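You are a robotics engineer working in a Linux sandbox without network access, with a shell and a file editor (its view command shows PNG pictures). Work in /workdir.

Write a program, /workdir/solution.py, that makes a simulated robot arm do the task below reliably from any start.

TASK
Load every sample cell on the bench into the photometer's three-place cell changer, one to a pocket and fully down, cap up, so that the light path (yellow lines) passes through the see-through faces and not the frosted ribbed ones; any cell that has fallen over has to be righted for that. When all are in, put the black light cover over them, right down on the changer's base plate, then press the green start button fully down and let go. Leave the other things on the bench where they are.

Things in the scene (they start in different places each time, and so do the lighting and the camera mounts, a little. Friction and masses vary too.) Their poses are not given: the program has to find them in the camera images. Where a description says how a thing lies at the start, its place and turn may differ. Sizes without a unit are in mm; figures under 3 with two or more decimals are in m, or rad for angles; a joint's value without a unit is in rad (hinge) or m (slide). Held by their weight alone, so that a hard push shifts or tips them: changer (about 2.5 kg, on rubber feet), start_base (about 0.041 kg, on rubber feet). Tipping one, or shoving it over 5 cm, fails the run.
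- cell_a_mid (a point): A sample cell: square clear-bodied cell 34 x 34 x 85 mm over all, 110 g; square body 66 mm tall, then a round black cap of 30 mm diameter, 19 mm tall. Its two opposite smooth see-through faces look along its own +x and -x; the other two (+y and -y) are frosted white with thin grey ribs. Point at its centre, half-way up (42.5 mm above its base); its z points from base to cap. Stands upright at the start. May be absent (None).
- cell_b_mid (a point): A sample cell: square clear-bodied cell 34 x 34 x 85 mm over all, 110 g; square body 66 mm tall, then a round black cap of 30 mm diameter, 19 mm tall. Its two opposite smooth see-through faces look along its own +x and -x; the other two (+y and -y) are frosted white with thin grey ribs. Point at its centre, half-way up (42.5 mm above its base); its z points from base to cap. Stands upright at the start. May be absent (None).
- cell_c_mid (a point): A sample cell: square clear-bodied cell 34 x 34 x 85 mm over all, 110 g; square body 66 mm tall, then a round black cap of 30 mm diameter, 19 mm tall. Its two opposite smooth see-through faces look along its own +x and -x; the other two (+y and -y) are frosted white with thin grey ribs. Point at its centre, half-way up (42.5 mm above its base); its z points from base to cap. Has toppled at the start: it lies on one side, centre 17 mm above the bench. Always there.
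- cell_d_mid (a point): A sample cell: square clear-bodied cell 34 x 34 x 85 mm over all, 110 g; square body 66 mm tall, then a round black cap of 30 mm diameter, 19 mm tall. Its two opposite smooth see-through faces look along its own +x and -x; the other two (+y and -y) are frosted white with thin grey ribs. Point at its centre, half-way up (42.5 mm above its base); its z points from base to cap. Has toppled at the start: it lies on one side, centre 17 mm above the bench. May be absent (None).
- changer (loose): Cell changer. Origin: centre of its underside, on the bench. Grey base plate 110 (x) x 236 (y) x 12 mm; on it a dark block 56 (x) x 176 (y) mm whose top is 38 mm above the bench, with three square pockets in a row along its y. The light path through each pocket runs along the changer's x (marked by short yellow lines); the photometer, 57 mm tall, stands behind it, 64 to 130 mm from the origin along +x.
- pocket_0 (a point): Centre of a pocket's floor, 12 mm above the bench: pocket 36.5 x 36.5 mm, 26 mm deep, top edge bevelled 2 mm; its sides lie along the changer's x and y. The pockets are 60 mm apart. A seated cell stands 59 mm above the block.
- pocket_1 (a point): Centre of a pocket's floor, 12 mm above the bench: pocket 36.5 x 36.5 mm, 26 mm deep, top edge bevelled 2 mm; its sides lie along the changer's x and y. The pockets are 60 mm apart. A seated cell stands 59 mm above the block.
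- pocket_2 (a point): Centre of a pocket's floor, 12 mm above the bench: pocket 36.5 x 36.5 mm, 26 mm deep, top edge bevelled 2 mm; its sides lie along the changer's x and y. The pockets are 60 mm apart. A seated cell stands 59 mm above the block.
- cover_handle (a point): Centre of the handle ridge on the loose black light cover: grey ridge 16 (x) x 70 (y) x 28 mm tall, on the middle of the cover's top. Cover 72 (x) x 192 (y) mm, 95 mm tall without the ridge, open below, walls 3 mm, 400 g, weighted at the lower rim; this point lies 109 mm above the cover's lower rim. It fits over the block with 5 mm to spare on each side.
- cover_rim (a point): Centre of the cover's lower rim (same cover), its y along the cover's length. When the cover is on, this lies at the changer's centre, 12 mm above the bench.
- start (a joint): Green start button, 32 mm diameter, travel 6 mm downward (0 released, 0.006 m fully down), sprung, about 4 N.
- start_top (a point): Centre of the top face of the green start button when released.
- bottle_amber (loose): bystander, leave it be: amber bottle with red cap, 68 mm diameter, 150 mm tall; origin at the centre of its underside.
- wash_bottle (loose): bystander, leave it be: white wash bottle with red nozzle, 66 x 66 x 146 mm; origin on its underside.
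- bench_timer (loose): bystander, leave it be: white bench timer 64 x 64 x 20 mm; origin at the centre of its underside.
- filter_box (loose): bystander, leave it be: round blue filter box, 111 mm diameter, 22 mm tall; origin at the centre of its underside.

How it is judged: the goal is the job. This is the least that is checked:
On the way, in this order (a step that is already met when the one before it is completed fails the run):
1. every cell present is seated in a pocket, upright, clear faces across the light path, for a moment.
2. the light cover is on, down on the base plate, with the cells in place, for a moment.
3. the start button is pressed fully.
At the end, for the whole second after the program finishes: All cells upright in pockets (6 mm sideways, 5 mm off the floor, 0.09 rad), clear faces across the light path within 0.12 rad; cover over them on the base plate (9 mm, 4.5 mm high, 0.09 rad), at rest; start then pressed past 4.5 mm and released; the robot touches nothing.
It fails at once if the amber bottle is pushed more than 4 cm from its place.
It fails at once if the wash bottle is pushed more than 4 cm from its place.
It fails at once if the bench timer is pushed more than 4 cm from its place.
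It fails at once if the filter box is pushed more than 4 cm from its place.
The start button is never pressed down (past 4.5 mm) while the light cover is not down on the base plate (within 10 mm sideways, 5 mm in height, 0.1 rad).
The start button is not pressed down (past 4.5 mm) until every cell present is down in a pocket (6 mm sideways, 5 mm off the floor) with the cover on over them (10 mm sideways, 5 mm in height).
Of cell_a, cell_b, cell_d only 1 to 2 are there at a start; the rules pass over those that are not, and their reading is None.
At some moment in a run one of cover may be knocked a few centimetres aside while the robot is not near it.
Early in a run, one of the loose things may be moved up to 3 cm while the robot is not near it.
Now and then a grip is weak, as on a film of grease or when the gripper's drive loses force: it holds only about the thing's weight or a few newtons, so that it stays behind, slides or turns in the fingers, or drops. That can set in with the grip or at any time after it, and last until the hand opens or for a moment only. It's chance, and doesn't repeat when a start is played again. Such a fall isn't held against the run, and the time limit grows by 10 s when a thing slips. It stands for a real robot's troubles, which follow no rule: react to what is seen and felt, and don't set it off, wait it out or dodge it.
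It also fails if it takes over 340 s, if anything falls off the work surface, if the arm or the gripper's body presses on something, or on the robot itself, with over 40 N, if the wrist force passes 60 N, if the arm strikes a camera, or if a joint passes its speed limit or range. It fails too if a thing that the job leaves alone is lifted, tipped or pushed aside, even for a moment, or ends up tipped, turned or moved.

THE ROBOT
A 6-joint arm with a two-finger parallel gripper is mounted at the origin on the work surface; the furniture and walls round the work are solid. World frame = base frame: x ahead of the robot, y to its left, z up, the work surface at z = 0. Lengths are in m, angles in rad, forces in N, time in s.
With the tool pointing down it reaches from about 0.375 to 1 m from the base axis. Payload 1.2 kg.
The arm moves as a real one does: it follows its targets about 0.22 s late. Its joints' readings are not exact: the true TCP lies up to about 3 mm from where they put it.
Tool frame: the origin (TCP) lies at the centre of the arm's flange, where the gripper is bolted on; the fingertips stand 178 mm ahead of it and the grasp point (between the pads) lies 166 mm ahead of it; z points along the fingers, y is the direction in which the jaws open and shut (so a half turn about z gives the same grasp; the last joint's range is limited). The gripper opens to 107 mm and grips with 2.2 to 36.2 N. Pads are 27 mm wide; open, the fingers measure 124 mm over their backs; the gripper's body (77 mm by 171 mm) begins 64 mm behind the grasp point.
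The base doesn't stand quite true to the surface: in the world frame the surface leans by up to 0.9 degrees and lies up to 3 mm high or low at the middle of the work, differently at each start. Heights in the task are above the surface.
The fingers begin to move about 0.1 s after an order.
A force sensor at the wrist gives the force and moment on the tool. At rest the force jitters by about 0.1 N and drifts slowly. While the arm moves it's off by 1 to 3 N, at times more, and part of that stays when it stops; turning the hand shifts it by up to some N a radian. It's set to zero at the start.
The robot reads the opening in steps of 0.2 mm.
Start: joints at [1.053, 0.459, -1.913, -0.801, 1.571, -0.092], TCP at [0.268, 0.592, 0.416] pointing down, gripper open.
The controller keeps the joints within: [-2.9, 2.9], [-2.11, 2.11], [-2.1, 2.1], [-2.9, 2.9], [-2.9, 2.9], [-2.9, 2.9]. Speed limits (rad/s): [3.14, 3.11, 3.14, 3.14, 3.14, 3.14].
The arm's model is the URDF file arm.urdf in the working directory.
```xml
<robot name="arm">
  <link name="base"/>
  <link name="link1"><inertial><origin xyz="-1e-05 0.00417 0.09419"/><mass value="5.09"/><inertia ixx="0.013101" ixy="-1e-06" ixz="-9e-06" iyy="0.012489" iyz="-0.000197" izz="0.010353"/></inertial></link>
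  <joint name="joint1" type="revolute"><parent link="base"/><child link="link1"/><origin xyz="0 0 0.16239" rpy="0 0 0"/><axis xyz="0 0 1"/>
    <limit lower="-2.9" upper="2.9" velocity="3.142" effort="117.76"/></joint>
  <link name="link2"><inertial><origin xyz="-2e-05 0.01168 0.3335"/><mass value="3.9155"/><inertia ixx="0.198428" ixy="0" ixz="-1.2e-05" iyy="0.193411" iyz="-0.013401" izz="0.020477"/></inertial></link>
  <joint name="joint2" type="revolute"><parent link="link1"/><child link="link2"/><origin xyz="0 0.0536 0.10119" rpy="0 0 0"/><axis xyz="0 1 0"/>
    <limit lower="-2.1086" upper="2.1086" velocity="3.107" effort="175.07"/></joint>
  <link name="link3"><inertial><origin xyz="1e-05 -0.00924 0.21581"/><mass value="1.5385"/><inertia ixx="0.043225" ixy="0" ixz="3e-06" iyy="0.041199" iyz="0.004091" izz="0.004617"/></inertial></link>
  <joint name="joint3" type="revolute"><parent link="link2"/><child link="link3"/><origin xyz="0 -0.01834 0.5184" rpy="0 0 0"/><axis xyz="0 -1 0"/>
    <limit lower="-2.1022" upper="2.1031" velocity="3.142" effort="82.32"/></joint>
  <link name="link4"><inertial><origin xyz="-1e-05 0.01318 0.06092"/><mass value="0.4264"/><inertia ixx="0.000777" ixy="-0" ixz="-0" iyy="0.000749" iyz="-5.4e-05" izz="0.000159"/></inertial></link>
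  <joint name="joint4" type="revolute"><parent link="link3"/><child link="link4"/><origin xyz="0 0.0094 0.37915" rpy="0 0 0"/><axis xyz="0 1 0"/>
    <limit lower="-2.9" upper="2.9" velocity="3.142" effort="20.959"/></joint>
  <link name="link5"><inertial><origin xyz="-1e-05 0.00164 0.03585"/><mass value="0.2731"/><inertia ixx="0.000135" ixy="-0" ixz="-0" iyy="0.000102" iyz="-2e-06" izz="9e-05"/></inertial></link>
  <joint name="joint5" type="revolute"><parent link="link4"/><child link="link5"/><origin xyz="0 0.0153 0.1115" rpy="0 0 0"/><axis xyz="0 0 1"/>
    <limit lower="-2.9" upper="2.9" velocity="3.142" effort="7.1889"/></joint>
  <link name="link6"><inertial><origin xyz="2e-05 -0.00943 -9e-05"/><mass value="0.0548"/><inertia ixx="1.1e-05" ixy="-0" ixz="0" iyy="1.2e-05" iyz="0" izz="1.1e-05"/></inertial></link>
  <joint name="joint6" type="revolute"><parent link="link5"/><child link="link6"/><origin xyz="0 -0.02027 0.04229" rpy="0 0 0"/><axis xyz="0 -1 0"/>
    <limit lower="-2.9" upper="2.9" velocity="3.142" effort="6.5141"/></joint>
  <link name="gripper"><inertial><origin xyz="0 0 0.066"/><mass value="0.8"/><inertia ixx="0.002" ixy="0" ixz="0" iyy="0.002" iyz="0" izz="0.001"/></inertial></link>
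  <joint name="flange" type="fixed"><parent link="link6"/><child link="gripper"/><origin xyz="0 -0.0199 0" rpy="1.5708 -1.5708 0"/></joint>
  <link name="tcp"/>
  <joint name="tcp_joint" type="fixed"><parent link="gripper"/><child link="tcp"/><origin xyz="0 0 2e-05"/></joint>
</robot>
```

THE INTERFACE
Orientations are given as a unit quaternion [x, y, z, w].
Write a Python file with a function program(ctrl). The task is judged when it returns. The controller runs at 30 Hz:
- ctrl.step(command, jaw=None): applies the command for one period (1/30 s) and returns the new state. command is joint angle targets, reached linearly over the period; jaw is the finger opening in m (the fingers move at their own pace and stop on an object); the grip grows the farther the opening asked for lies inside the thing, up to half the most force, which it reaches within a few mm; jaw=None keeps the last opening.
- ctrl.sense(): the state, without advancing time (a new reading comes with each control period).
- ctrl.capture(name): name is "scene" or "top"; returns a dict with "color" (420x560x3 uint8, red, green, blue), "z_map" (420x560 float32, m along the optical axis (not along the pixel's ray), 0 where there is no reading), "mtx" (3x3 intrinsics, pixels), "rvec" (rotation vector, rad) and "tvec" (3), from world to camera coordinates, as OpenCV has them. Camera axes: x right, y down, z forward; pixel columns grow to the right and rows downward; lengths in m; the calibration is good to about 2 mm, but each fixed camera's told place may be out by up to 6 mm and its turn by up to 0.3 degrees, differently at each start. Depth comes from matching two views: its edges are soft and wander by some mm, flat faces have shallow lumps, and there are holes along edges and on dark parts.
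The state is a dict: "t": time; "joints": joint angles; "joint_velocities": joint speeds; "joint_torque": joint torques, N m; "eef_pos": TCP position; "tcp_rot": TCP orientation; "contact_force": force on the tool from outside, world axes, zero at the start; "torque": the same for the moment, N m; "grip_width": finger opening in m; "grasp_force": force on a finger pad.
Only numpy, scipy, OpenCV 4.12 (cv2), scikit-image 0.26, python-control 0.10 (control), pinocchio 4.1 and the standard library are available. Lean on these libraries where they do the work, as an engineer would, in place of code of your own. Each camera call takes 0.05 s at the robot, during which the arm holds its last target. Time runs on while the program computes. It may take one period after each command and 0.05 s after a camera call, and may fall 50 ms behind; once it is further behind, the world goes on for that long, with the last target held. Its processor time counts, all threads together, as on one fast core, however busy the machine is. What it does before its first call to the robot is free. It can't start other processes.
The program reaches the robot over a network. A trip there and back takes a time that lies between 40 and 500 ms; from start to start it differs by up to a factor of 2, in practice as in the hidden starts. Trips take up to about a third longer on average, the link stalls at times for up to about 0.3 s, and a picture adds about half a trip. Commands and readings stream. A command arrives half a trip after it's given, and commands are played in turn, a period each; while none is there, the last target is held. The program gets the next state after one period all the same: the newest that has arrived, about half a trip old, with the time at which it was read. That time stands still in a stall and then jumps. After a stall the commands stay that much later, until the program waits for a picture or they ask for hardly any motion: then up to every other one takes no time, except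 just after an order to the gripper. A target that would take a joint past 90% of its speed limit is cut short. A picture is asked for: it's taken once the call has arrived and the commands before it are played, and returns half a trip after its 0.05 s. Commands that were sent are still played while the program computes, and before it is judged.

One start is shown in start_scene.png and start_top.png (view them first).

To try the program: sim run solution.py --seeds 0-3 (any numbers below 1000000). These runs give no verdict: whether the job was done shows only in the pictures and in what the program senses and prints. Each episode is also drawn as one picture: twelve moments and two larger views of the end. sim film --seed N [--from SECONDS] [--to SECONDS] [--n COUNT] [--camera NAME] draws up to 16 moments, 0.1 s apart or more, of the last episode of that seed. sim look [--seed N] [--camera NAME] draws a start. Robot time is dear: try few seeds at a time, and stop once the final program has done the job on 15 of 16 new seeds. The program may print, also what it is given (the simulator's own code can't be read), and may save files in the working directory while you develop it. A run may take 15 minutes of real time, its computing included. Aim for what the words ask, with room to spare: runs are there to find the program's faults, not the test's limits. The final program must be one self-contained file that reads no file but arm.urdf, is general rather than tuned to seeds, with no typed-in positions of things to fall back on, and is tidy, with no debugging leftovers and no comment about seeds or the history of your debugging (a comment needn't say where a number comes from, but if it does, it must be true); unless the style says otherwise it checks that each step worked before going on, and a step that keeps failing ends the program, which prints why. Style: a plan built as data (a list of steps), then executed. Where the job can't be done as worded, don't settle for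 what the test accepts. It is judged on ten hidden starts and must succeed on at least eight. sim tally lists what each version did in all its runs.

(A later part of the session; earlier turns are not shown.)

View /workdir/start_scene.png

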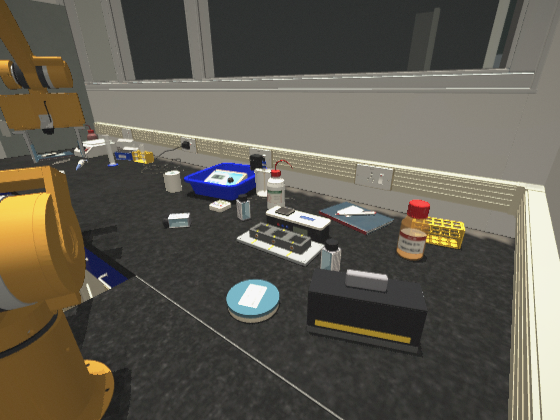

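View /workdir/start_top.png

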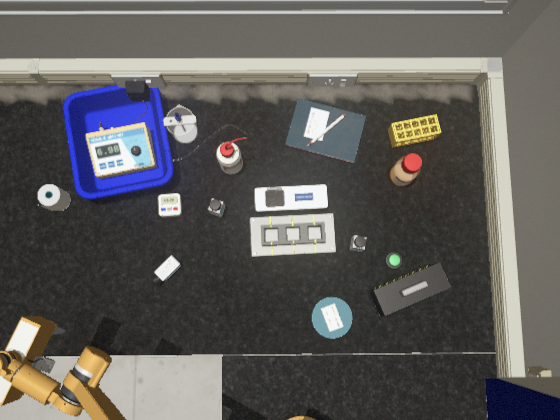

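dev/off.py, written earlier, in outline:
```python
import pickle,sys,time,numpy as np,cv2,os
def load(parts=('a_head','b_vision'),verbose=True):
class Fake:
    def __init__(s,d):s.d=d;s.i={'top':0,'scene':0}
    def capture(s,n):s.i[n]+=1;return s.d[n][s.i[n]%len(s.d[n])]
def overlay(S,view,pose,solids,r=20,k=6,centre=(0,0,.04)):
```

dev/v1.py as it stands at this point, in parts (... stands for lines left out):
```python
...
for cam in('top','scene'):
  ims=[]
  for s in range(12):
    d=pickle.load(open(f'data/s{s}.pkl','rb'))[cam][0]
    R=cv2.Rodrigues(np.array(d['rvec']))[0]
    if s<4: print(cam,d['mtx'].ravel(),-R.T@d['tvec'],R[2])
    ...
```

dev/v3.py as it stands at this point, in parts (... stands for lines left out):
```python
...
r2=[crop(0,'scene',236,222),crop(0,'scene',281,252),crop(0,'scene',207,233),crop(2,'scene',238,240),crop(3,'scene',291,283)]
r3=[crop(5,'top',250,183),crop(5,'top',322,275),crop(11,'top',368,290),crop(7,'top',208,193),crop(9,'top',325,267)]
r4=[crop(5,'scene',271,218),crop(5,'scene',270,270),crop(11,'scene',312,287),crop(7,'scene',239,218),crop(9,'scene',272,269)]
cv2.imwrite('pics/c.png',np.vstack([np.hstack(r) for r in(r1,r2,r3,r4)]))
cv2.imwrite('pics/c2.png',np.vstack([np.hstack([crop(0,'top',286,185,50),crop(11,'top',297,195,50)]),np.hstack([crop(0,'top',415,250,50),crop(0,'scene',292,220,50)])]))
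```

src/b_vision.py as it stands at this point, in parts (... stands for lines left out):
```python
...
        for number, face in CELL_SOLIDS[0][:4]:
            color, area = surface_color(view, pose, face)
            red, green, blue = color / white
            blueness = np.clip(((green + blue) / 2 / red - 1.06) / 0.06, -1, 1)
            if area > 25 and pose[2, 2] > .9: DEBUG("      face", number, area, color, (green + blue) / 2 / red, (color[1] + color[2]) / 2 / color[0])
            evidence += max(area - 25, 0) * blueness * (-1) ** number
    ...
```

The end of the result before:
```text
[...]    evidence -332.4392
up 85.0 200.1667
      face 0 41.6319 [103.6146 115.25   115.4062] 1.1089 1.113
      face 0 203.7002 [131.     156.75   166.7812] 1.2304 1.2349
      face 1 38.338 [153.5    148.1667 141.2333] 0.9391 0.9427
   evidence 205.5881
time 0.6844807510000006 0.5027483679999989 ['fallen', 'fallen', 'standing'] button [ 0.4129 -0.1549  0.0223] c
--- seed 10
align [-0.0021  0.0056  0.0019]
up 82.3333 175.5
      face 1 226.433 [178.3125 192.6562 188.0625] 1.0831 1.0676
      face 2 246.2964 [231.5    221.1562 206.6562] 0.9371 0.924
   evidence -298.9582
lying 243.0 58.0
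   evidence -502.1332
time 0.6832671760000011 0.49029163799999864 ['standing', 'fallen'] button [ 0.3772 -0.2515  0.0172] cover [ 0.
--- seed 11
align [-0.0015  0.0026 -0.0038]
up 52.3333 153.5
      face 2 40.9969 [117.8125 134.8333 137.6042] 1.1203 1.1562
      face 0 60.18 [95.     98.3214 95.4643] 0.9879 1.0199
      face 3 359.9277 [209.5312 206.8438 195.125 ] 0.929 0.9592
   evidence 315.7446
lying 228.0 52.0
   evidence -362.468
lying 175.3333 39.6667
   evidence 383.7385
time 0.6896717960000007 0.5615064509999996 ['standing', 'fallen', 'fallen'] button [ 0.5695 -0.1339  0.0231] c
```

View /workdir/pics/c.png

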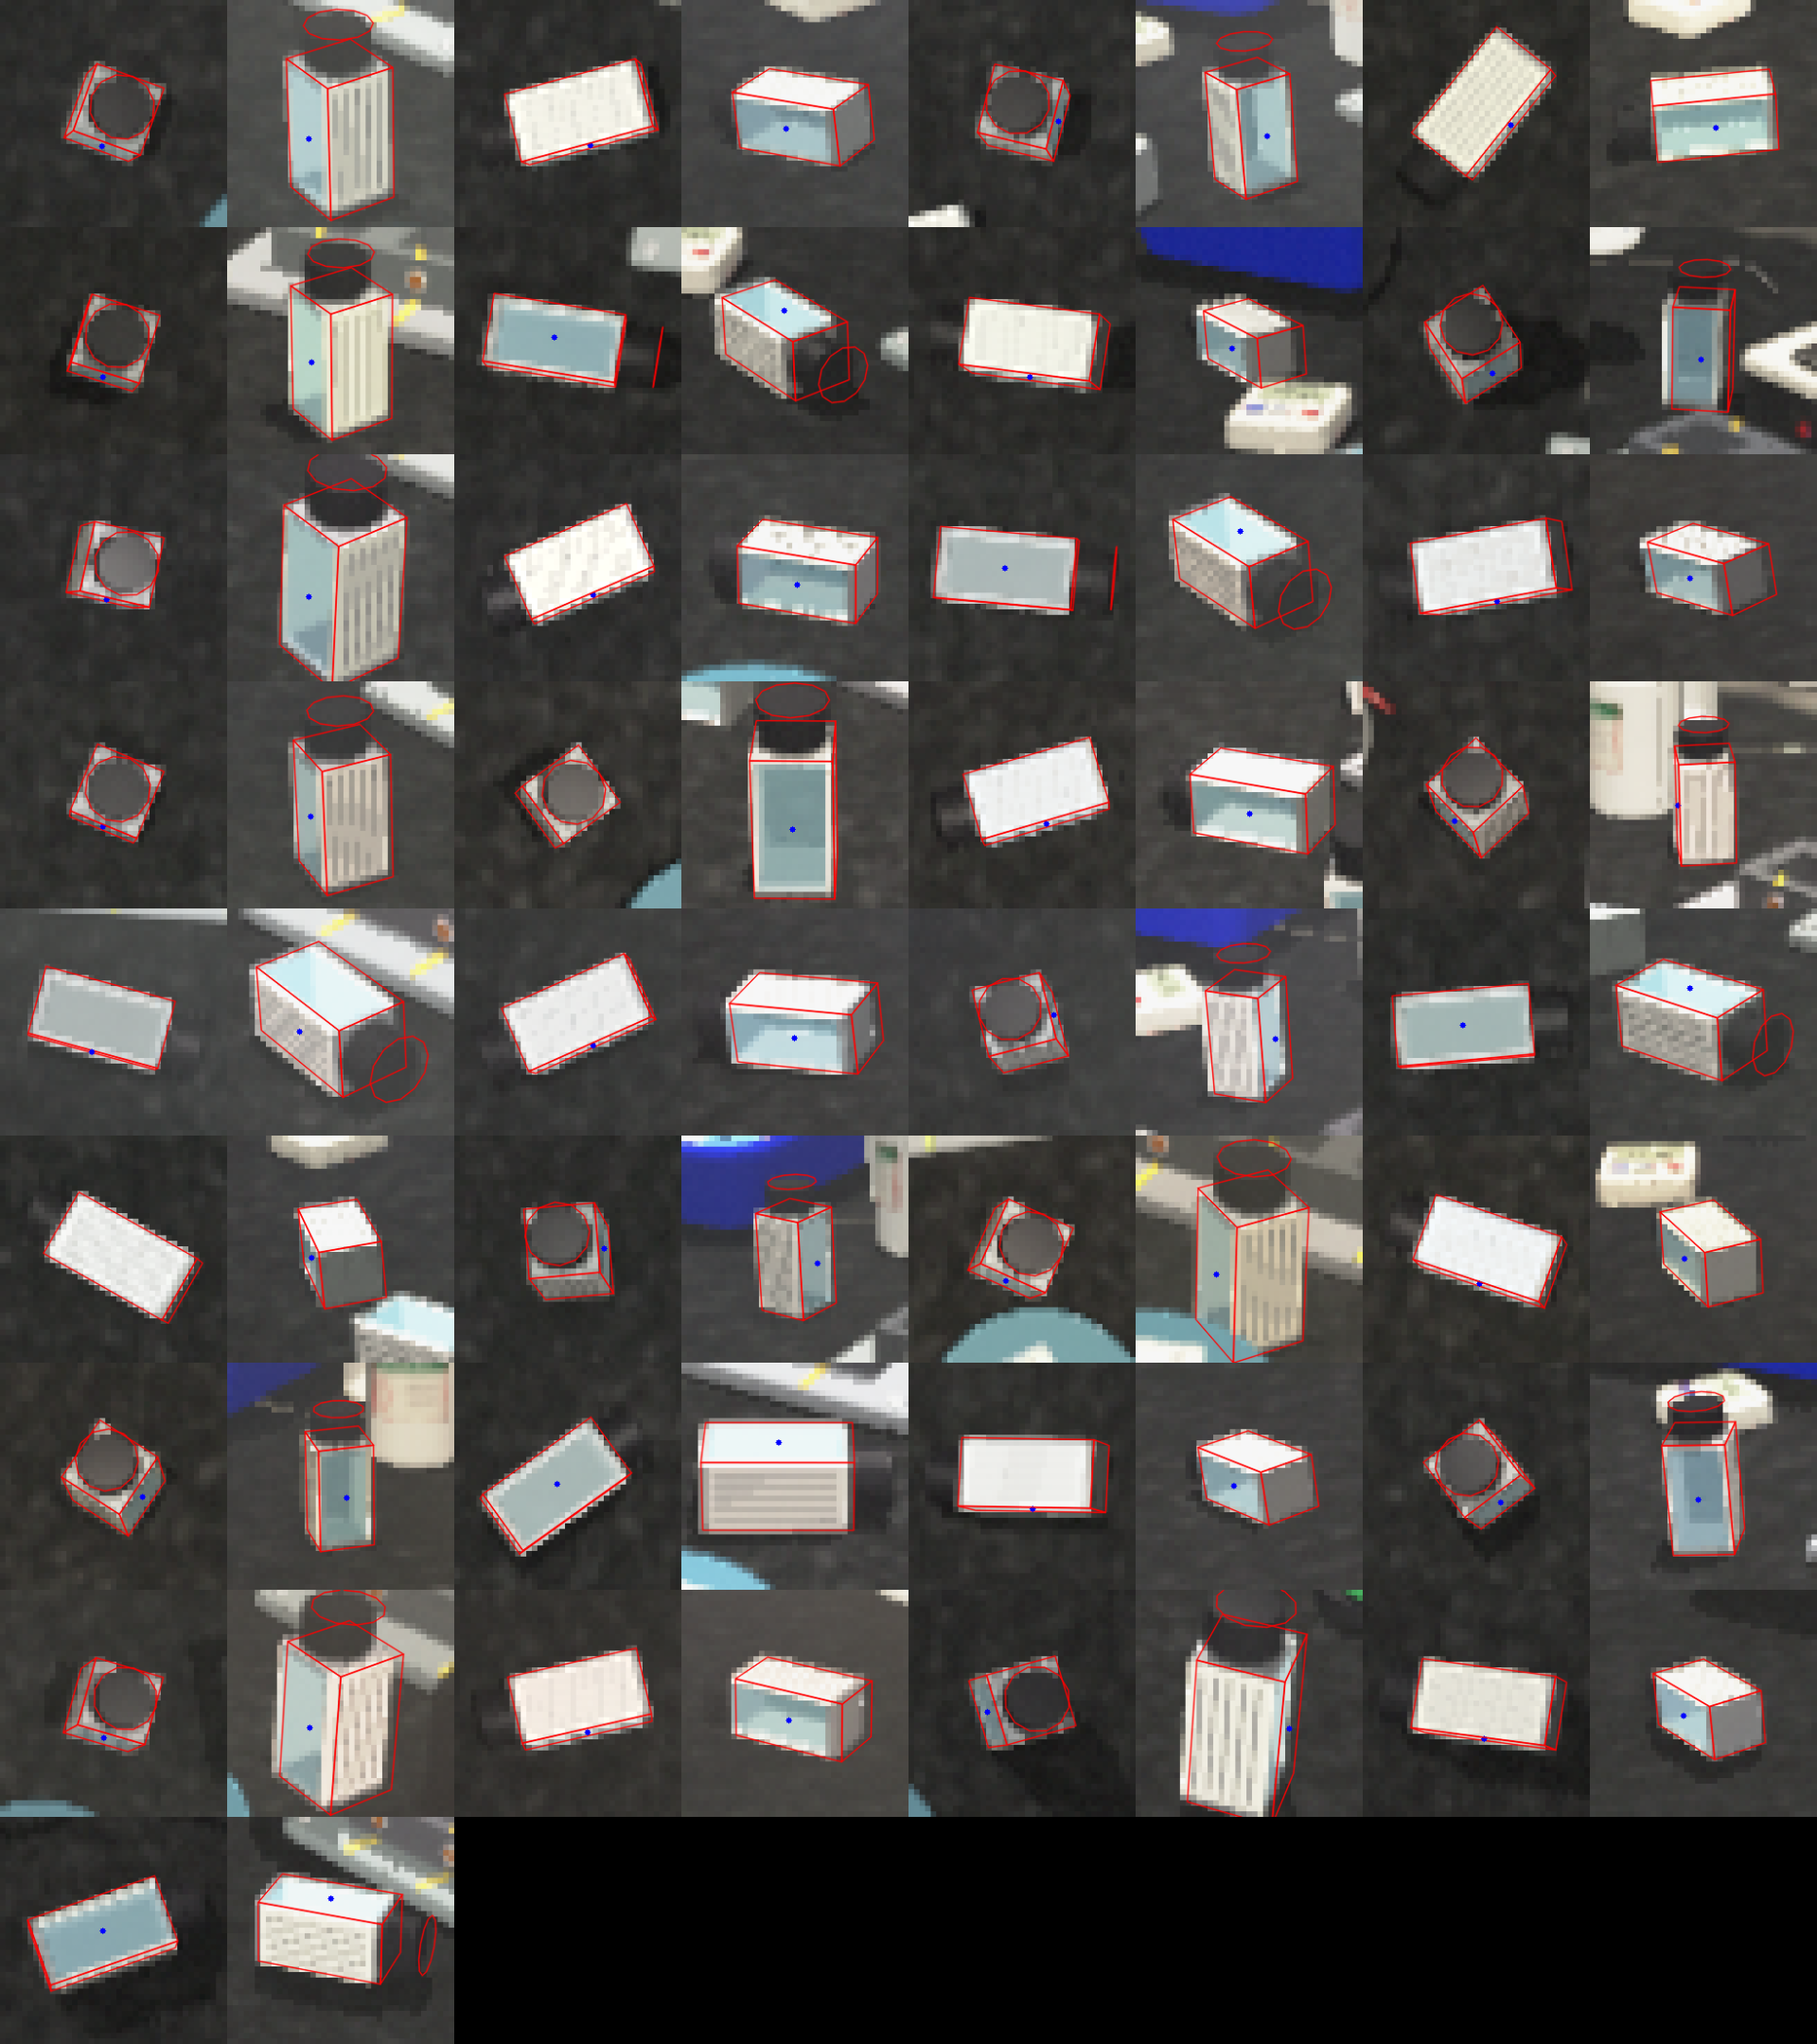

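```bash
cd /workdir; sed -i 's|red - 1.06) / 0.06|red - 1.03) / 0.05|; /DEBUG("      face"/d; /DEBUG("up"/d; /DEBUG("lying"/d' src/b_vision.py
cat > src/c_plan.py <<'E'
# ---------------------------------------------------------------- the arm's model

GRASP_DEPTH, TIP_LENGTH, FINGER_HALF_WIDTH = 0.166, 0.012, 0.0135
JOINT_LIMITS = np.array([2.9, 2.11, 2.1, 2.9, 2.9, 2.9])
# The wrist is kept folded back under the forearm; unfolded, it cannot reach down nearer than about 0.6 m.
PARK = np.array([1.05, 0.65, -1.55, 2.5, -np.pi / 2, 0.0])
TRAVEL_HEIGHT = 0.21
POINTING_DOWN = turn((np.pi, 0, 0))


def tube_points(radius, start, end):
    along = np.subtract(end, start)
    ring = [(radius * np.cos(a), radius * np.sin(a), 0) for a in np.arange(8) * np.pi / 4]
    ring = Rotation.align_vectors([along], [[0, 0, 1]])[0].apply(ring)
    return np.vstack([ring + start + u * along for u in np.linspace(0, 1, 2 + int(np.linalg.norm(along) / 0.025))])


# Hand points are relative to the grasp point: housing, camera bracket, last motor.
HAND_POINTS = np.vstack([box_points(((-0.022, -0.086, 0.0), (0.022, 0.086, 0.094)), 0.024),
                         box_points(((-0.056, -0.017, 0.05), (-0.022, 0.017, 0.103)), 0.02),
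                         tube_points(0.022, (0, 0, -0.076), (0, 0, 0))]) - (0, 0, GRASP_DEPTH)
WRIST_POINTS = np.vstack([tube_points(0.036, (0, -0.1, 0), (0, 0.027, 0)),
                          tube_points(0.027, (0, 0.015, 0.04), (0, 0.015, 0.13))])
FINGER_POINTS = box_points(((-FINGER_HALF_WIDTH, 0.0, -0.064), (FINGER_HALF_WIDTH, 0.01, TIP_LENGTH)), 0.014)
FOREARM_BOX = ((-0.034, -0.037, 0.0), (0.034, -0.004, 0.38))


class Kinematics:
    """Relates joint angles to the tool pose: the grasp point, with z along the fingers and y across the jaws."""

    def __init__(self):
        self.model = pin.buildModelFromUrdf("arm.urdf")
        self.data = self.model.createData()
        self.frame_ids = [self.model.getFrameId(name) for name in ("tcp", "link4", "link3")]
        self.world_from_bench = np.eye(4)

    def frames(self, q):
        """Poses of the tool, the wrist link and the forearm."""
        pin.framesForwardKinematics(self.model, self.data, q)
        to_bench = np.linalg.inv(self.world_from_bench)
        flange, wrist, forearm = (to_bench @ self.data.oMf[i].homogeneous for i in self.frame_ids)
        return flange @ shift(z=GRASP_DEPTH), wrist, forearm

    def tool(self, q):
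        return self.frames(q)[0]

    def solve(self, pose, near=None, margin=0.02):
        """Joint angles for a tool pose, continuous with near if that is given; None if out of reach."""
        goal = self.world_from_bench @ pose @ shift(z=-GRASP_DEPTH)
        if near is None:
            azimuth = np.arctan2(goal[1, 3], goal[0, 3])
            q = np.array([azimuth, 0.85, -1.5, 2.35, -np.pi / 2, azimuth - np.arctan2(-goal[0, 1], goal[1, 1])])
        else:
            q = near.copy()
        for _ in range(25):
            jacobian = pin.computeFrameJacobian(self.model, self.data, q, self.frame_ids[0], pin.LOCAL_WORLD_ALIGNED)
            now = pin.updateFramePlacement(self.model, self.data, self.frame_ids[0])
            error = np.concatenate([goal[:3, 3] - now.translation, pin.log3(goal[:3, :3] @ now.rotation.T)])
            if np.abs(error).max() < 1e-5:
                break
            step = np.linalg.solve(jacobian.T @ jacobian + 1e-8 * np.eye(6), jacobian.T @ error)
            q += step / max(1.0, np.abs(step).max() / 0.4)
        else:
            return None
        if near is None:
            q = wrap(q)
        folded = q[2] < -0.25 and -2.85 < q[4] < -0.3
        return q if folded and (np.abs(q) < JOINT_LIMITS - margin).all() else None

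    def line(self, q, *poses):
        """Joint path from q along straight tool moves through the poses; None if out of reach."""
        path, start = [q], self.tool(q)
        for end in poses:
            if end is None:
                return None
            move, spin = end[:3, 3] - start[:3, 3], pin.log3(end[:3, :3] @ start[:3, :3].T)
            count = 1 + int(max(np.linalg.norm(move) / 0.014, np.linalg.norm(spin) / 0.1))
            for u in np.arange(1, count + 1) / count:
                path.append(self.solve(shift(*u * move) @ turn(u * spin, start[:3, 3]) @ start, path[-1]))
                if path[-1] is None:
                    return None
            start = end
        return np.array(path)

    def within_reach(self, pose, pivot=None):
        """The pose, leant outward about a pivot just enough to keep the wrist off its stop; or None."""
        pivot = pose[:3, 3] if pivot is None else pivot
        axis = np.array([pivot[1], -pivot[0], 0]) / np.hypot(*pivot[:2])
        for lean in (0.0, 0.04, 0.08, 0.13, 0.2, 0.3):
            leant = turn(lean * axis, pivot) @ pose
            if self.solve(leant, margin=0.07) is not None:
                return leant
        return None


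# ---------------------------------------------------------------- motion planning

class Obstacles:
    """The height map as something to keep away from."""

    RADII = np.array([0.0, 0.004, 0.008, 0.012, 0.016, 0.024, 0.032])
    FINGER_ROOM, BODY_ROOM, LOAD_ROOM = 0.007, 0.016, 0.022

    def __init__(self, scene, without, extra_room=0.0):
        heights = np.where(without, 0, scene.heights)
        heights = np.maximum(heights, changer_heights(scene.changer, MAP_POINTS, pockets=False))
        self.heights = np.where(heights > 0.009, heights, -1).astype(np.float32)
        self.grown = np.dstack([cv2.dilate(self.heights, disc(r)) for r in self.RADII])
        self.extra_room = extra_room

    def clearance(self, points):
        return np.maximum(self.RADII - 0.002, points[..., 2:] - self.grown[map_index(points)]).min()

    def room(self, kin, path, opening):
        """The share of the wanted room that the arm has along a path."""
        fingers = FINGER_POINTS + (0, opening / 2, 0)
        fingers = np.vstack([fingers, fingers * (1, -1, 1)])
        least = np.inf
        for q in path:
            tool, wrist, forearm = kin.frames(q)
            tips, hand = apply(tool, fingers), apply(tool, HAND_POINTS)
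            body = np.vstack([hand, apply(wrist, WRIST_POINTS)])
            if tips[:, 2].min() < 0.003 or body[:, 2].min() < 0.015:
                return 0.0
            if box_distance(FOREARM_BOX, local(forearm, hand)).min() < 0.004:
                return 0.0
            least = min(least, self.clearance(tips) / (self.FINGER_ROOM + self.extra_room),
                        self.clearance(body) / (self.BODY_ROOM + self.extra_room))
            if least <= 0:
                break
        return least

    def load_room(self, kin, path, load):
        """The same for points that the tool carries."""
        points = np.array([apply(kin.tool(q), load) for q in path])
        return min(self.clearance(points), points[..., 2].min()) / self.LOAD_ROOM


def joint_line(start, end):
    return np.linspace(start, end, 2 + int(np.abs(end - start).max() / 0.06))


def raised(pose, height):
    return shift(z=height - pose[2, 3]) @ pose


@dataclass
class Access:
    """The way between the parking place and a tool pose, as joint paths that start at the pose."""
    rise: np.ndarray        # up to a hover just clear of the thing
    climb: np.ndarray       # on to the travel height
    travel: np.ndarray      # on to the parking place


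@dataclass
class Planner:
    kin: Kinematics
    obstacles: Obstacles
    room: float     # share of the wanted room to insist on

    def clear(self, path, opening):
        return path is not None and self.obstacles.room(self.kin, path, opening) >= self.room

    def access(self, q, rise, opening):
        if q is None or not self.clear([q], opening):
            return None
        pose = self.kin.tool(q)
        hover = self.kin.within_reach(shift(z=rise) @ pose)
        up = self.kin.line(q, hover)
        if not self.clear(up, opening):
            return None
        climb = self.kin.line(up[-1], self.kin.within_reach(raised(pose, max(TRAVEL_HEIGHT, hover[2, 3] + 0.01))))
        if not self.clear(climb, opening):
            return None
        travel = joint_line(climb[-1], PARK)
        return Access(up, climb, travel) if self.clear(travel[::2], opening) else None

    def route(self, q, end, lift, opening, load=None, pivot=(0, 0, 0)):
        """Joint paths up, across and down from q to a tool pose, as low as the obstacles allow; or None."""
        start = self.kin.tool(q)
        lowest = max(start[2, 3] + lift, end[2, 3] + 0.004)
        for height in np.arange(lowest, 0.31, 0.02):
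            above = [raised(pose, height) for pose in (start, end)]
            above = [self.kin.within_reach(pose, apply(pose, pivot)) for pose in above]
            up = self.kin.line(q, above[0])
            across = None if up is None else self.kin.line(up[-1], above[1])
            down = None if across is None else self.kin.line(across[-1], end)
            if down is None:
                return None
            if load is not None and self.obstacles.load_room(self.kin, across, load) < self.room:
                continue
            if self.clear(across, opening):
                return [up, across, down] if self.clear(up, opening) and self.clear(down, opening) else None
        return None


@dataclass
class Grasp:
    pose: np.ndarray    # the tool, in the thing's frame
    width: float
    spare: float        # how much wider the jaws open

    @property
    def opening(self):
        return self.width + self.spare


@dataclass
class Transfer:
    grasp: Grasp
    pick: Access
    carry: list         # joint paths from the pick to a little above the place
    place: np.ndarray   # tool pose
    leave: Access
    release: float      # opening for letting go


def plan_transfer(kin, scene, pose, boxes, grasps, targets, entry):
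    """The first grasp and target that work. targets(grasp) lists poses for the thing, best first.

    The carry ends the height entry above the target.
    """
    obstacles = Obstacles(scene, footprint(pose, boxes, 0.009))
    shape = np.vstack([box_points(box, 0.018) for box in boxes])

    def rise(thing, tool):
        return apply(thing, shape)[:, 2].max() - tool[2, 3] + 0.04

    for room in (1.0, 0.45):
        planner = Planner(kin, obstacles, room)
        for grasp in grasps:
            tool = pose @ grasp.pose
            pick = planner.access(kin.solve(tool), rise(pose, tool), grasp.opening)
            if pick is None:
                continue
            release, routes = grasp.width + min(grasp.spare, 0.022), 0
            for target in targets(grasp):
                place = target @ grasp.pose
                if planner.access(kin.solve(place), rise(target, place), release) is None:
                    continue
                carry = planner.route(pick.rise[0], shift(z=entry) @ place, 0.035, grasp.width,
                                      local(grasp.pose, shape), local(grasp.pose, np.zeros(3)))
                leave = carry and planner.access(kin.solve(place, carry[-1][-1]), rise(target, place), release)
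                if leave:
                    DEBUG("transfer room", room, "from", pose[:3, 3], "to", target[:3, 3], "tilts", tilt_of(tool @ POINTING_DOWN), tilt_of(place @ POINTING_DOWN), "open", grasp.opening, "q", pick.rise[0], leave.rise[0], "level", kin.tool(carry[1][0])[2, 3])
                    return Transfer(grasp, pick, carry, place, leave, release)
                routes += 1
                if routes == 4:
                    break
    return None


def cell_grasps(pose, goal_tilts):
    """Grasps on a cell, best first, that need the least tilt of the tool here and at the goal.

    goal_tilts are the tilts of the cell's axis that it may be put down with.
    """
    upright = tilt_of(pose) < 0.6
    found = []
    for quarter, pitch, spare in product(range(4), np.radians(np.arange(-165, 180, 15)), (0.03, 0.016)):
        facing = shift(z=0.052 if upright else 0.042) @ turn((0, 0, quarter * np.pi / 2))
        grasp = facing @ turn((0, pitch, 0)) @ POINTING_DOWN
        here = pose @ grasp
        tilts = tilt_of(here @ POINTING_DOWN), min(abs(abs(pitch) - tilt) for tilt in goal_tilts)
        if abs(here[2, 1]) > 0.72 or tilts[0] > 1.1 or tilts[1] > 1.45:
            continue
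        if not upright:  # a little above the axis, to keep the fingertips off what the cell lies on
            grasp = shift(*0.0055 * pose[2, :3] * (1, 1, 0)) @ grasp
        cost = max(tilts) + abs(here[2, 1]) + 0.1 * (quarter % 2 == 0) + 0.2 * (spare < 0.02)
        found.append((cost, Grasp(grasp, CELL_WIDTH, spare)))
    return [grasp for _, grasp in sorted(found, key=lambda entry: entry[0])]


def free_spots(scene, pose):
    """Places on the bench with room round them and in sight of the side camera, nearest the cell and changer first."""
    heights = np.where(footprint(pose, [CELL_BOX, CAP_BOX], 0.009), 0, scene.heights)
    heights = np.maximum(heights, changer_heights(scene.changer, MAP_POINTS)) + (heights < -0.02) * 2
    radius = np.hypot(MAP_POINTS[..., 0], MAP_POINTS[..., 1])
    low, tall = (ndimage.distance_transform_edt(heights < h) * MAP_STEP for h in (0.01, 0.1))
    cost = (0.5 * np.linalg.norm(MAP_POINTS - pose[:3, 3], axis=-1) - 1.5 * np.minimum(low, 0.09)
            + np.linalg.norm(MAP_POINTS - scene.changer[:3, 3], axis=-1))
    cost[(low < 0.055) | (tall < 0.12) | (radius < 0.4) | (radius > 0.66) | (MAP_POINTS[..., 0] < 0.36)] = np.inf
    spots = []
    while len(spots) < 8 and np.isfinite(cost.min()):
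        spot = MAP_POINTS[np.unravel_index(np.argmin(cost), MAP_SHAPE)]
        sight = np.linspace(spot + (0, 0, 0.035), scene.side.pose[:3, 3], 100)[:45]
        hidden = (heights[map_index(sight)] % 1 > sight[:, 2]).any()
        cost[np.linalg.norm(MAP_POINTS - spot, axis=-1) < (0.02 if hidden else 0.05)] = np.inf
        if not hidden:
            spots.append(spot)
    return spots


def by_turning(pose, grasp, targets):
    """The targets at which the tool points downward with level jaws, those needing little turning first."""
    def cost(entry):
        rank, target = entry
        return rank + np.linalg.norm(pin.log3(target[:3, :3] @ pose[:3, :3].T))

    usable = [(rank, target) for rank, target in targets
              if (target @ grasp.pose)[2, 2] < -0.1 and abs((target @ grasp.pose)[2, 1]) < 0.1]
    return [target for _, target in sorted(usable, key=cost)]


def plan_standing(kin, scene, cell):
    """Put a cell upright on a free spot or, if the wrist cannot do that in one go, lay it down there."""
    places = [(0.3 * rank, planar(*spot[:2], yaw)) for rank, spot in enumerate(free_spots(scene, cell.pose))
              for yaw in np.arange(12) * np.pi / 6]
    flat = shift(z=CELL_WIDTH / 2) @ turn((0, np.pi / 2, 0)) @ shift(*-CELL_MIDDLE)
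    lying = [(rank, place @ flat @ turn((0, 0, quarter * np.pi / 2))) for rank, place in places for quarter in range(4)
             if abs(place[:2, 0] @ place[:2, 3]) < 0.15]  # across the arm's reach, where righting is easiest
    for targets, goal_tilt in ((places, 0.0), (lying, np.pi / 2)):
        transfer = plan_transfer(kin, scene, cell.pose, [CELL_BOX, CAP_BOX], cell_grasps(cell.pose, [goal_tilt]),
                                 lambda grasp: by_turning(cell.pose, grasp, targets), 0.012)
        if transfer:
            return transfer
    return None


def plan_loading(kin, scene, cell):
    taken = [other.pocket for other in scene.cells]
    pockets = [scene.changer @ shift(0, y, PLATE_TOP) for number, y in enumerate(POCKET_YS) if number not in taken]
    targets = [(-10 * np.linalg.norm(pocket[:3, 3] - cell.pose[:3, 3]) * (len(scene.cells) > 2) + 0, pocket @ turn((0, 0, yaw)))
               for pocket in pockets for yaw in (0, np.pi)]
    grasps = [grasp for grasp in cell_grasps(cell.pose, [0.0]) if grasp.pose[2, 2] < -0.8]
    return plan_transfer(kin, scene, cell.pose, [CELL_BOX, CAP_BOX], grasps,
                         lambda grasp: by_turning(cell.pose, grasp, targets), BLOCK_TOP - PLATE_TOP + 0.01)


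def plan_covering(kin, scene):
    """The handle is best held by its long sides; held by its ends, the tool can lean outward for more reach."""
    grasps = [Grasp(shift(z=COVER_TOP + 0.017 + 0.012 * abs(pitch)) @ turn((0, 0, yaw)) @ turn((0, pitch, 0)) @ POINTING_DOWN,
                    width, 0.03)
              for width, yaws in ((0.016, (np.pi / 2, -np.pi / 2)), (0.07, (0, np.pi)))
              for pitch in (0, 0.2, -0.2, 0.4, -0.4, 0.6, -0.6) for yaw in yaws]
    targets = [(0, scene.changer @ planar(0, 0, yaw, PLATE_TOP)) for yaw in (0, np.pi)]
    return plan_transfer(kin, scene, scene.cover, [COVER_BOX, HANDLE_BOX], grasps,
                         lambda grasp: by_turning(scene.cover, grasp, targets), BLOCK_TOP - PLATE_TOP + 0.012)


def fingertips_at(pose):
    """The downward tool pose with its fingertips at a pose."""
    return pose @ shift(z=TIP_LENGTH) @ POINTING_DOWN


PROBE_GAP = 0.016


def plan_probing(kin, scene):
    """Three touches on the changer's block: its top, one end and its front.

    Returns the way in, a list of (joint paths to the start, direction) and the way out. Each touch
    starts PROBE_GAP from the block as the top camera places it.
    """
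    side_z, stand_off = PLATE_TOP + 0.012, FINGER_HALF_WIDTH + PROBE_GAP
    half_x, half_y, _ = BLOCK_BOX[1]
    quarter = (np.pi / 2, -np.pi / 2)
    options = [
        [((0, y, BLOCK_TOP + PROBE_GAP), yaw, (0, 0, -1)) for y in (0.03, -0.03) for yaw in quarter],
        [((0, end * (half_y + stand_off), side_z), yaw, (0, -end, 0)) for end in (1, -1) for yaw in quarter],
        [((-half_x - stand_off, y, side_z), yaw, (1, 0, 0)) for y in (0.03, -0.03, 0.065, -0.065) for yaw in (np.pi, 0)],
    ]
    obstacles = Obstacles(scene, footprint(scene.changer, [PLATE_BOX]) & (scene.heights < 0.05), extra_room=0.004)
    for room, choice in product((0.8, 0.5), product(*options)):
        planner = Planner(kin, obstacles, room)
        starts = [fingertips_at(scene.changer @ planar(x, y, yaw, z)) for (x, y, z), yaw, _ in choice]
        starts = [kin.within_reach(pose) for pose in starts]
        if any(pose is None or not planner.clear([kin.solve(pose)], 0) for pose in starts):
            continue
        way_in = planner.access(kin.solve(starts[0]), 0.04, 0)
        if way_in is None:
            continue
        legs, q = [[]], way_in.rise[0]
        for pose in starts[1:]:
            legs.append(planner.route(q, pose, BLOCK_TOP + 0.034 - kin.tool(q)[2, 3] + 0.002, 0))
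            if legs[-1] is None:
                break
            q = legs[-1][-1][-1]
        else:
            way_out = planner.access(q, 0.05, 0)
            if way_out:
                DEBUG("probing room", room, *[np.r_[c[0], c[1]] for c in choice])
                return way_in, [(leg, scene.changer[:3, :3] @ c[2]) for leg, c in zip(legs, choice)], way_out
    return None


def plan_pressing(kin, scene):
    obstacles = Obstacles(scene, np.linalg.norm(MAP_POINTS[..., :2] - scene.button[:2], axis=-1) < 0.032)
    azimuth = np.arctan2(scene.button[1], scene.button[0])
    for room, yaw in product((1.0, 0.45), np.radians([180, 150, 210, 120, 240, 90, 270, 60, 300, 30, 330])):
        tips = scene.button + (0, 0, 0.008)
        pose = kin.within_reach(fingertips_at(planar(*tips[:2], azimuth + yaw, tips[2])), tips)
        way = pose is not None and Planner(kin, obstacles, room).access(kin.solve(pose), 0.04, 0)
        if way:
            return way
    return None


E
cat > dev/offplan.py <<'E'
import sys;sys.path.insert(0,'dev')
from off import *
S=load(('a_head','b_vision','c_plan'),False)
P=lambda *a:print('    ',*[np.round(x,3) if not isinstance(x,str) else x for x in a])
k=S.Kinematics()
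q0=np.array([1.053, 0.459, -1.913, -0.801, 1.571, -0.092])
print('park',k.tool(S.PARK)[:3,3],'min z unfolding',min(k.tool(q)[2,3] for q in S.joint_line(q0,S.PARK)))
ims=[]
for s in map(int,sys.argv[1:]):
    S.DEBUG=lambda *a:None
    e=S.Eyes(Fake(pickle.load(open(f'data/s{s}.pkl','rb'))));e.align();sc=e.survey();k.world_from_bench=e.world_from_bench
    S.DEBUG=P;print('--- seed',s)
    ims.append(cv2.resize(cv2.applyColorMap(np.clip(sc.heights[::-1,::-1]*1400+20,0,255).astype(np.uint8),cv2.COLORMAP_TURBO),None,fx=1.7,fy=1.7,interpolation=0))
    def T(n,f,*a):
        t=time.process_time();r=f(k,sc,*a);print(n,'ok' if r else 'FAILED',round(time.process_time()-t,2))
    T('probe',S.plan_probing)
    for c in sc.cells:T(c.state,S.plan_loading if c.state=='standing' else S.plan_standing,c)
    for y in S.POCKET_YS: sc.heights[S.footprint(sc.changer@S.shift(0,y,0),[S.CELL_BOX])]=.097
    for c in sc.cells: sc.heights[S.footprint(c.pose,[S.CELL_BOX,S.CAP_BOX],.009)]=0
    T('cover',S.plan_covering)
    sc.heights[S.footprint(sc.cover,[S.COVER_BOX],.009)]=0;sc.heights[S.footprint(sc.changer,[S.COVER_BOX])]=.107;sc.heights[S.footprint(sc.changer,[S.HANDLE_BOX])]=.135
    T('press',S.plan_pressing)
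cv2.imwrite('pics/c.png',tiles(ims,3))
E
OPENBLAS_NUM_THREADS=1 python3 dev/offplan.py 0 1 2 3 4 5 6 7 8 9 10 11
```

```text
park [0.1814 0.4367 0.2451] min z unfolding 0.21839355830825943
--- seed 0
     probing room 0.8 [0.    0.03  0.054 1.571] [0.    0.118 0.024 1.571] [-0.057  0.03   0.024  3.142]
probe ok 0.02
     transfer room 1.0 from [ 0.476 -0.047 -0.   ] to [0.684 0.137 0.012] tilts 0.0 0.0 open 0.064 q [-0.228  0.933 -1.614  2.166 -1.579  1.691] [ 0.108  1.276 -0.679  2.756 -1.579  1.876] level 0.124
standing ok 0.04
     transfer room 1.0 from [0.486 0.205 0.017] to [0.532 0.08  0.   ] tilts 0.524 1.047 open 0.064 q [ 0.548  1.151 -1.307  2.407 -1.076 -1.251] [ 0.283  0.809 -1.986  1.044 -0.901  0.489] level 0.118
fallen ok 0.1
     transfer room 1.0 from [0.546 0.18  0.   ] to [0.66  0.019 0.012] tilts 0.0 0.0 open 0.064 q [ 0.21   1.05  -1.279  2.381 -1.579  0.443] [-0.066  1.188 -0.896  2.628 -1.579  1.702] level 0.124
standing ok 0.03
     transfer room 1.0 from [ 0.515 -0.263  0.   ] to [0.672 0.078 0.012] tilts 0.0 0.0 open 0.046 q [-0.581  0.985 -1.253  2.479 -1.578  0.966] [ 0.022  1.157 -0.793  2.761 -1.579  1.79 ] level 0.246
cover ok 0.05
press ok 0.01
--- seed 1
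     probing room 0.8 [0.    0.03  0.054 1.571] [0.    0.118 0.024 1.571] [-0.057  0.03   0.024  3.142]
probe ok 0.03
     transfer room 1.0 from [0.541 0.193 0.017] to [0.556 0.232 0.   ] tilts 0.785 0.785 open 0.064 q [ 0.546  1.018 -1.546  1.837 -0.849 -2.032] [ 0.036  1.136 -1.305  2.246 -2.358 -1.519] level 0.078
fallen ok 0.07
     transfer room 1.0 from [0.496 0.007 0.   ] to [ 0.631 -0.024  0.012] tilts 0.0 0.0 open 0.064 q [-0.109  0.958 -1.547  2.22  -1.572 -1.36 ] [-0.133  1.14  -1.025  2.559 -1.572 -1.883] level 0.124
standing ok 0.03
     transfer room 1.0 from [ 0.631 -0.247  0.   ] to [0.62  0.035 0.012] tilts 0.0 0.0 open 0.046 q [-0.46   1.189 -0.766  2.769 -1.568  0.776] [-0.041  1.05  -1.057  2.617 -1.573  1.35 ] level 0.245
cover ok 0.04
press ok 0.01
--- seed 2
     probing room 0.8 [0.    0.03  0.054 1.571] [0.    0.118 0.024 1.571] [-0.057  0.03   0.024  3.142]
probe ok 0.02
     transfer room 1.0 from [0.508 0.144 0.017] to [0.444 0.056 0.   ] tilts 0.785 0.785 open 0.064 q [-0.217  1.076 -1.609  2.051 -2.369  1.532] [ 0.31   1.113 -1.573  2.311 -0.841  1.993] level 0.078
fallen ok 0.07
     transfer room 1.0 from [0.597 0.307 0.017] to [ 0.468 -0.038  0.017] tilts 0.0 0.0 open 0.064 q [ 0.434  1.308 -0.693  2.702 -1.579 -0.979] [-0.127  0.959 -1.651  2.098 -1.583 -1.698] level 0.098
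fallen ok 0.1
     transfer room 1.0 from [ 0.69   0.093 -0.   ] to [ 0.564 -0.11   0.012] tilts 0.0 0.0 open 0.064 q [ 0.043  1.277 -0.692  2.737 -1.583 -2.069] [-0.304  1.03  -1.281  2.4   -1.584 -1.71 ] level 0.144
standing ok 0.04
     transfer room 1.0 from [ 0.478 -0.359  0.   ] to [ 0.574 -0.051  0.012] tilts 0.4 0.4 open 0.046 q [-0.618  1.06  -1.122  2.591 -1.188  1.72 ] [-0.061  0.991 -1.227  2.533 -1.185  1.682] level 0.251
cover ok 0.04
press ok 0.01
--- seed 3
     probing room 0.8 [0.    0.03  0.054 1.571] [0.    0.118 0.024 1.571] [-0.057  0.03   0.024  3.142]
probe ok 0.02
     transfer room 1.0 from [ 0.413 -0.124 -0.   ] to [ 0.593 -0.182  0.012] tilts 0.0 0.0 open 0.064 q [-0.435  0.884 -1.776  2.039 -1.577 -1.766] [-0.398  1.104 -1.105  2.489 -1.577 -2.003] level 0.124
standing ok 0.03
     transfer room 1.0 from [0.534 0.071 0.017] to [0.544 0.08  0.   ] tilts 0.785 0.785 open 0.064 q [ 0.373  1.117 -1.457  2.099 -0.78  -1.606] [-0.241  1.173 -1.367  2.393 -2.331 -1.907] level 0.078
fallen ok 0.08
     transfer room 1.0 from [ 0.454 -0.331  0.   ] to [ 0.591 -0.122  0.012] tilts 0.2 0.2 open 0.046 q [-0.682  0.899 -1.407  2.282 -1.415  0.966] [-0.24   0.976 -1.202  2.465 -1.382  1.291] level 0.248
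cover ok 0.04
press ok 0.01
--- seed 4
     probing room 0.8 [0.    0.03  0.054 1.571] [0.    0.118 0.024 1.571] [-0.057  0.03   0.024  3.142]
probe ok 0.03
     transfer room 1.0 from [0.423 0.183 0.017] to [0.504 0.14  0.   ] tilts 0.524 1.047 open 0.064 q [-0.052  0.947 -1.824  1.911 -2.091  1.65 ] [ 0.51   1.136 -1.479  2.082 -0.527  1.543] level 0.078
fallen ok 0.07
     transfer room 1.0 from [0.453 0.415 0.017] to [0.572 0.232 0.   ] tilts 0.262 1.309 open 0.064 q [ 0.768  1.301 -0.821  2.752 -1.364 -0.938] [ 0.586  0.942 -1.715  1.041 -0.528  0.487] level 0.078
fallen ok 0.08
     transfer room 1.0 from [0.458 0.038 0.   ] to [0.639 0.081 0.012] tilts 0.0 0.0 open 0.064 q [-0.046  0.906 -1.668  2.147 -1.569 -1.194] [ 0.033  1.157 -0.965  2.601 -1.569 -1.365] level 0.124
standing ok 0.03
     transfer room 1.0 from [ 0.549 -0.228  0.   ] to [0.629 0.022 0.012] tilts 0.0 0.0 open 0.046 q [-0.492  1.005 -1.179  2.536 -1.565  0.933] [-0.06   1.058 -1.02   2.644 -1.569  1.684] level 0.246
cover ok 0.04
press ok 0.01
--- seed 5
     probing room 0.8 [0.    0.03  0.054 1.571] [0.    0.118 0.024 1.571] [-0.057  0.03   0.024  3.142]
probe ok 0.02
     transfer room 1.0 from [ 0.436 -0.038  0.   ] to [0.643 0.045 0.012] tilts 0.0 0.0 open 0.064 q [-0.232  0.906 -1.741  2.069 -1.584  0.733] [-0.029  1.166 -0.975  2.572 -1.584  1.631] level 0.124
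standing ok 0.03
     transfer room 1.0 from [0.538 0.075 0.017] to [0.544 0.132 0.   ] tilts 0.785 0.785 open 0.064 q [ 0.37   1.186 -1.337  2.287 -0.803 -1.426] [-0.15   1.166 -1.368  2.332 -2.358 -1.785] level 0.078
fallen ok 0.07
     transfer room 1.0 from [0.695 0.158 0.   ] to [ 0.633 -0.074  0.012] tilts 0.0 0.0 open 0.064 q [ 0.134  1.345 -0.566  2.8   -1.584  2.528] [-0.217  1.154 -1.01   2.551 -1.584  1.443] level 0.124
standing ok 0.04
     transfer room 1.0 from [ 0.497 -0.232  0.   ] to [ 0.638 -0.015  0.012] tilts 0.0 0.0 open 0.046 q [-0.552  0.952 -1.367  2.401 -1.582  1.217] [-0.124  1.083 -0.995  2.636 -1.584  1.536] level 0.246
cover ok 0.04
press ok 0.01
--- seed 6
     probing room 0.8 [0.    0.03  0.054 1.571] [0.    0.118 0.024 1.571] [-0.057  0.03   0.024  3.142]
probe ok 0.03
     transfer room 1.0 from [0.438 0.04  0.017] to [0.4   0.048 0.   ] tilts 0.785 0.785 open 0.064 q [-0.489  1.095 -1.77   2.095 -2.322  1.228] [ 0.327  1.094 -1.699  2.238 -0.839  2.017] level 0.078
fallen ok 0.11
     transfer room 1.0 from [0.454 0.155 0.017] to [0.404 0.132 0.   ] tilts 0.785 0.785 open 0.064 q [ 0.592  1.126 -1.534  2.205 -0.8   -1.364] [-0.196  1.037 -1.821  2.053 -2.335 -1.844] level 0.078
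fallen ok 0.08
     transfer room 1.0 from [ 0.583  0.214 -0.   ] to [ 0.535 -0.059  0.012] tilts 0.0 0.0 open 0.064 q [ 0.254  1.127 -1.079  2.514 -1.572 -0.027] [-0.22   0.984 -1.405  2.33  -1.569 -1.744] level 0.124
standing ok 0.04
     transfer room 1.0 from [ 0.654 -0.237  0.   ] to [0.538 0.001 0.012] tilts 0.0 0.0 open 0.046 q [-0.432  1.227 -0.658  2.834 -1.567  1.133] [-0.109  0.902 -1.392  2.425 -1.57   1.509] level 0.245
cover ok 0.05
press ok 0.01
--- seed 7
     probing room 0.8 [0.    0.03  0.054 1.571] [0.    0.118 0.024 1.571] [-0.057  0.03   0.024  3.142]
probe ok 0.02
     transfer room 1.0 from [0.444 0.142 0.017] to [0.476 0.088 0.   ] tilts 0.785 0.785 open 0.064 q [-0.235  1.136 -1.653  2.213 -2.325  1.14 ] [ 0.35   1.16  -1.435  2.428 -0.852  2.045] level 0.078
fallen ok 0.07
     transfer room 1.0 from [0.483 0.207 0.017] to [0.504 0.22  0.   ] tilts 0.524 1.047 open 0.064 q [ 0.445  1.304 -1.003  2.831 -1.289 -0.539] [-0.003  0.85  -1.929  1.197 -2.431 -0.704] level 0.081
fallen ok 0.07
     transfer room 1.0 from [0.654 0.247 0.   ] to [ 0.638 -0.017  0.012] tilts 0.0 0.0 open 0.064 q [ 0.272  1.272 -0.695  2.728 -1.58   0.192] [-0.127  1.13  -1.021  2.549 -1.586  1.292] level 0.144
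standing ok 0.03
     transfer room 1.0 from [ 0.653 -0.284  0.   ] to [0.629 0.042 0.012] tilts 0.0 0.0 open 0.046 q [-0.503  1.267 -0.565  2.874 -1.589  1.072] [-0.035  1.041 -1.048  2.61  -1.585  1.384] level 0.244
cover ok 0.04
press ok 0.01
--- seed 8
     probing room 0.8 [0.    0.03  0.054 1.571] [0.    0.118 0.024 1.571] [-0.057  0.03   0.024  3.142]
probe ok 0.02
     transfer room 1.0 from [ 0.436 -0.098  0.   ] to [0.534 0.009 0.012] tilts 0.0 0.0 open 0.064 q [-0.353  0.903 -1.711  2.105 -1.567 -1.471] [-0.095  0.987 -1.421  2.312 -1.569 -1.78 ] level 0.124
standing ok 0.03
     transfer room 1.0 from [0.522 0.19  0.017] to [0.472 0.152 0.   ] tilts 0.524 1.047 open 0.064 q [ 0.427  1.344 -0.911  2.849 -1.209  2.421] [-0.177  0.898 -1.965  1.326 -2.52   2.194] level 0.08
fallen ok 0.07
     transfer room 1.0 from [ 0.639  0.178 -0.   ] to [ 0.548 -0.111  0.012] tilts 0.0 0.0 open 0.064 q [ 0.181  1.218 -0.87   2.631 -1.571  0.784] [-0.305  1.02  -1.331  2.367 -1.567  1.152] level 0.144
standing ok 0.04
     transfer room 1.0 from [ 0.463 -0.312  0.   ] to [ 0.541 -0.051  0.012] tilts 0.0 0.0 open 0.046 q [-0.697  0.953 -1.327  2.437 -1.565  1.051] [-0.203  0.917 -1.376  2.426 -1.568  1.254] level 0.246
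cover ok 0.04
press ok 0.01
--- seed 9
     probing room 0.8 [0.    0.03  0.054 1.571] [0.    0.118 0.024 1.571] [-0.057  0.03   0.024  3.142]
probe ok 0.02
     transfer room 1.0 from [ 0.45  -0.006  0.017] to [ 0.472 -0.02   0.   ] tilts 0.262 1.309 open 0.064 q [-0.276  1.081 -1.493  2.352 -1.724  0.655] [ 0.253  0.938 -1.965  1.029 -0.371  0.744] level 0.078
fallen ok 0.08
     transfer room 1.0 from [0.473 0.411 0.017] to [0.488 0.368 0.   ] tilts 0.262 1.309 open 0.064 q [ 0.732  1.375 -0.68   2.847 -1.38  -0.815] [ 0.785  0.875 -1.944  0.697 -0.82   0.255] level 0.08
fallen ok 0.09
     transfer room 1.0 from [0.515 0.253 0.   ] to [0.601 0.018 0.012] tilts 0.0 0.0 open 0.064 q [ 0.353  1.064 -1.271  2.389 -1.568  1.26 ] [-0.067  1.089 -1.159  2.473 -1.564  1.394] level 0.124
standing ok 0.03
     transfer room 1.0 from [ 0.461 -0.34   0.   ] to [0.595 0.078 0.012] tilts 0.2 0.2 open 0.046 q [-0.674  0.921 -1.348  2.335 -1.393  0.977] [ 0.101  1.019 -1.144  2.558 -1.365  1.562] level 0.248
cover ok 0.05
press ok 0.01
--- seed 10
     probing room 0.8 [0.    0.03  0.054 1.571] [0.    0.118 0.024 1.571] [-0.057  0.03   0.024  3.142]
probe ok 0.02
     transfer room 1.0 from [ 0.473 -0.121 -0.   ] to [ 0.609 -0.192  0.012] tilts 0.0 0.0 open 0.064 q [-0.377  0.948 -1.574  2.203 -1.577  1.507] [-0.403  1.155 -0.99   2.58  -1.577  1.31 ] level 0.124
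standing ok 0.03
     transfer room 1.0 from [0.566 0.08  0.017] to [0.564 0.076 0.   ] tilts 0.524 1.047 open 0.064 q [ 0.285  1.155 -1.235  2.38  -1.062 -1.469] [-0.303  1.022 -1.628  1.708 -2.584 -1.144] level 0.078
fallen ok 0.08
     transfer room 1.0 from [ 0.471 -0.28   0.   ] to [ 0.617 -0.133  0.012] tilts 0.0 0.0 open 0.046 q [-0.648  0.943 -1.356  2.426 -1.574  0.81 ] [-0.311  1.07  -1.009  2.645 -1.578  1.402] level 0.246
cover ok 0.03
press ok 0.01
--- seed 11
     probing room 0.8 [0.    0.03  0.054 1.571] [ 0.    -0.118  0.024 -1.571] [-0.057  0.03   0.024  3.142]
probe ok 0.05
     transfer room 1.0 from [ 0.415 -0.157 -0.   ] to [0.656 0.093 0.012] tilts 0.0 0.0 open 0.064 q [-0.495  0.908 -1.731  2.066 -1.568 -0.772] [ 0.053  1.203 -0.887  2.617 -1.564 -1.327] level 0.124
standing ok 0.04
     transfer room 1.0 from [0.476 0.314 0.017] to [0.54  0.224 0.   ] tilts 0.262 1.309 open 0.064 q [ 0.606  1.255 -1.009  2.625 -1.368 -0.825] [-0.029  0.905 -1.959  0.794 -2.584 -0.457] level 0.078
fallen ok 0.08
     transfer room 0.45 from [0.509 0.079 0.017] to [0.528 0.004 0.   ] tilts 0.262 1.309 open 0.064 q [-0.129  1.101 -1.398  2.329 -1.798  1.083] [ 0.274  0.997 -1.782  1.172 -0.354  0.779] level 0.078
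fallen ok 0.1
     transfer room 1.0 from [ 0.631 -0.227  0.   ] to [0.645 0.034 0.012] tilts 0.0 0.0 open 0.046 q [-0.433  1.16  -0.842  2.703 -1.567  1.127] [-0.037  1.095 -0.966  2.645 -1.565  1.725] level 0.246
cover ok 0.04
press ok 0.01
```

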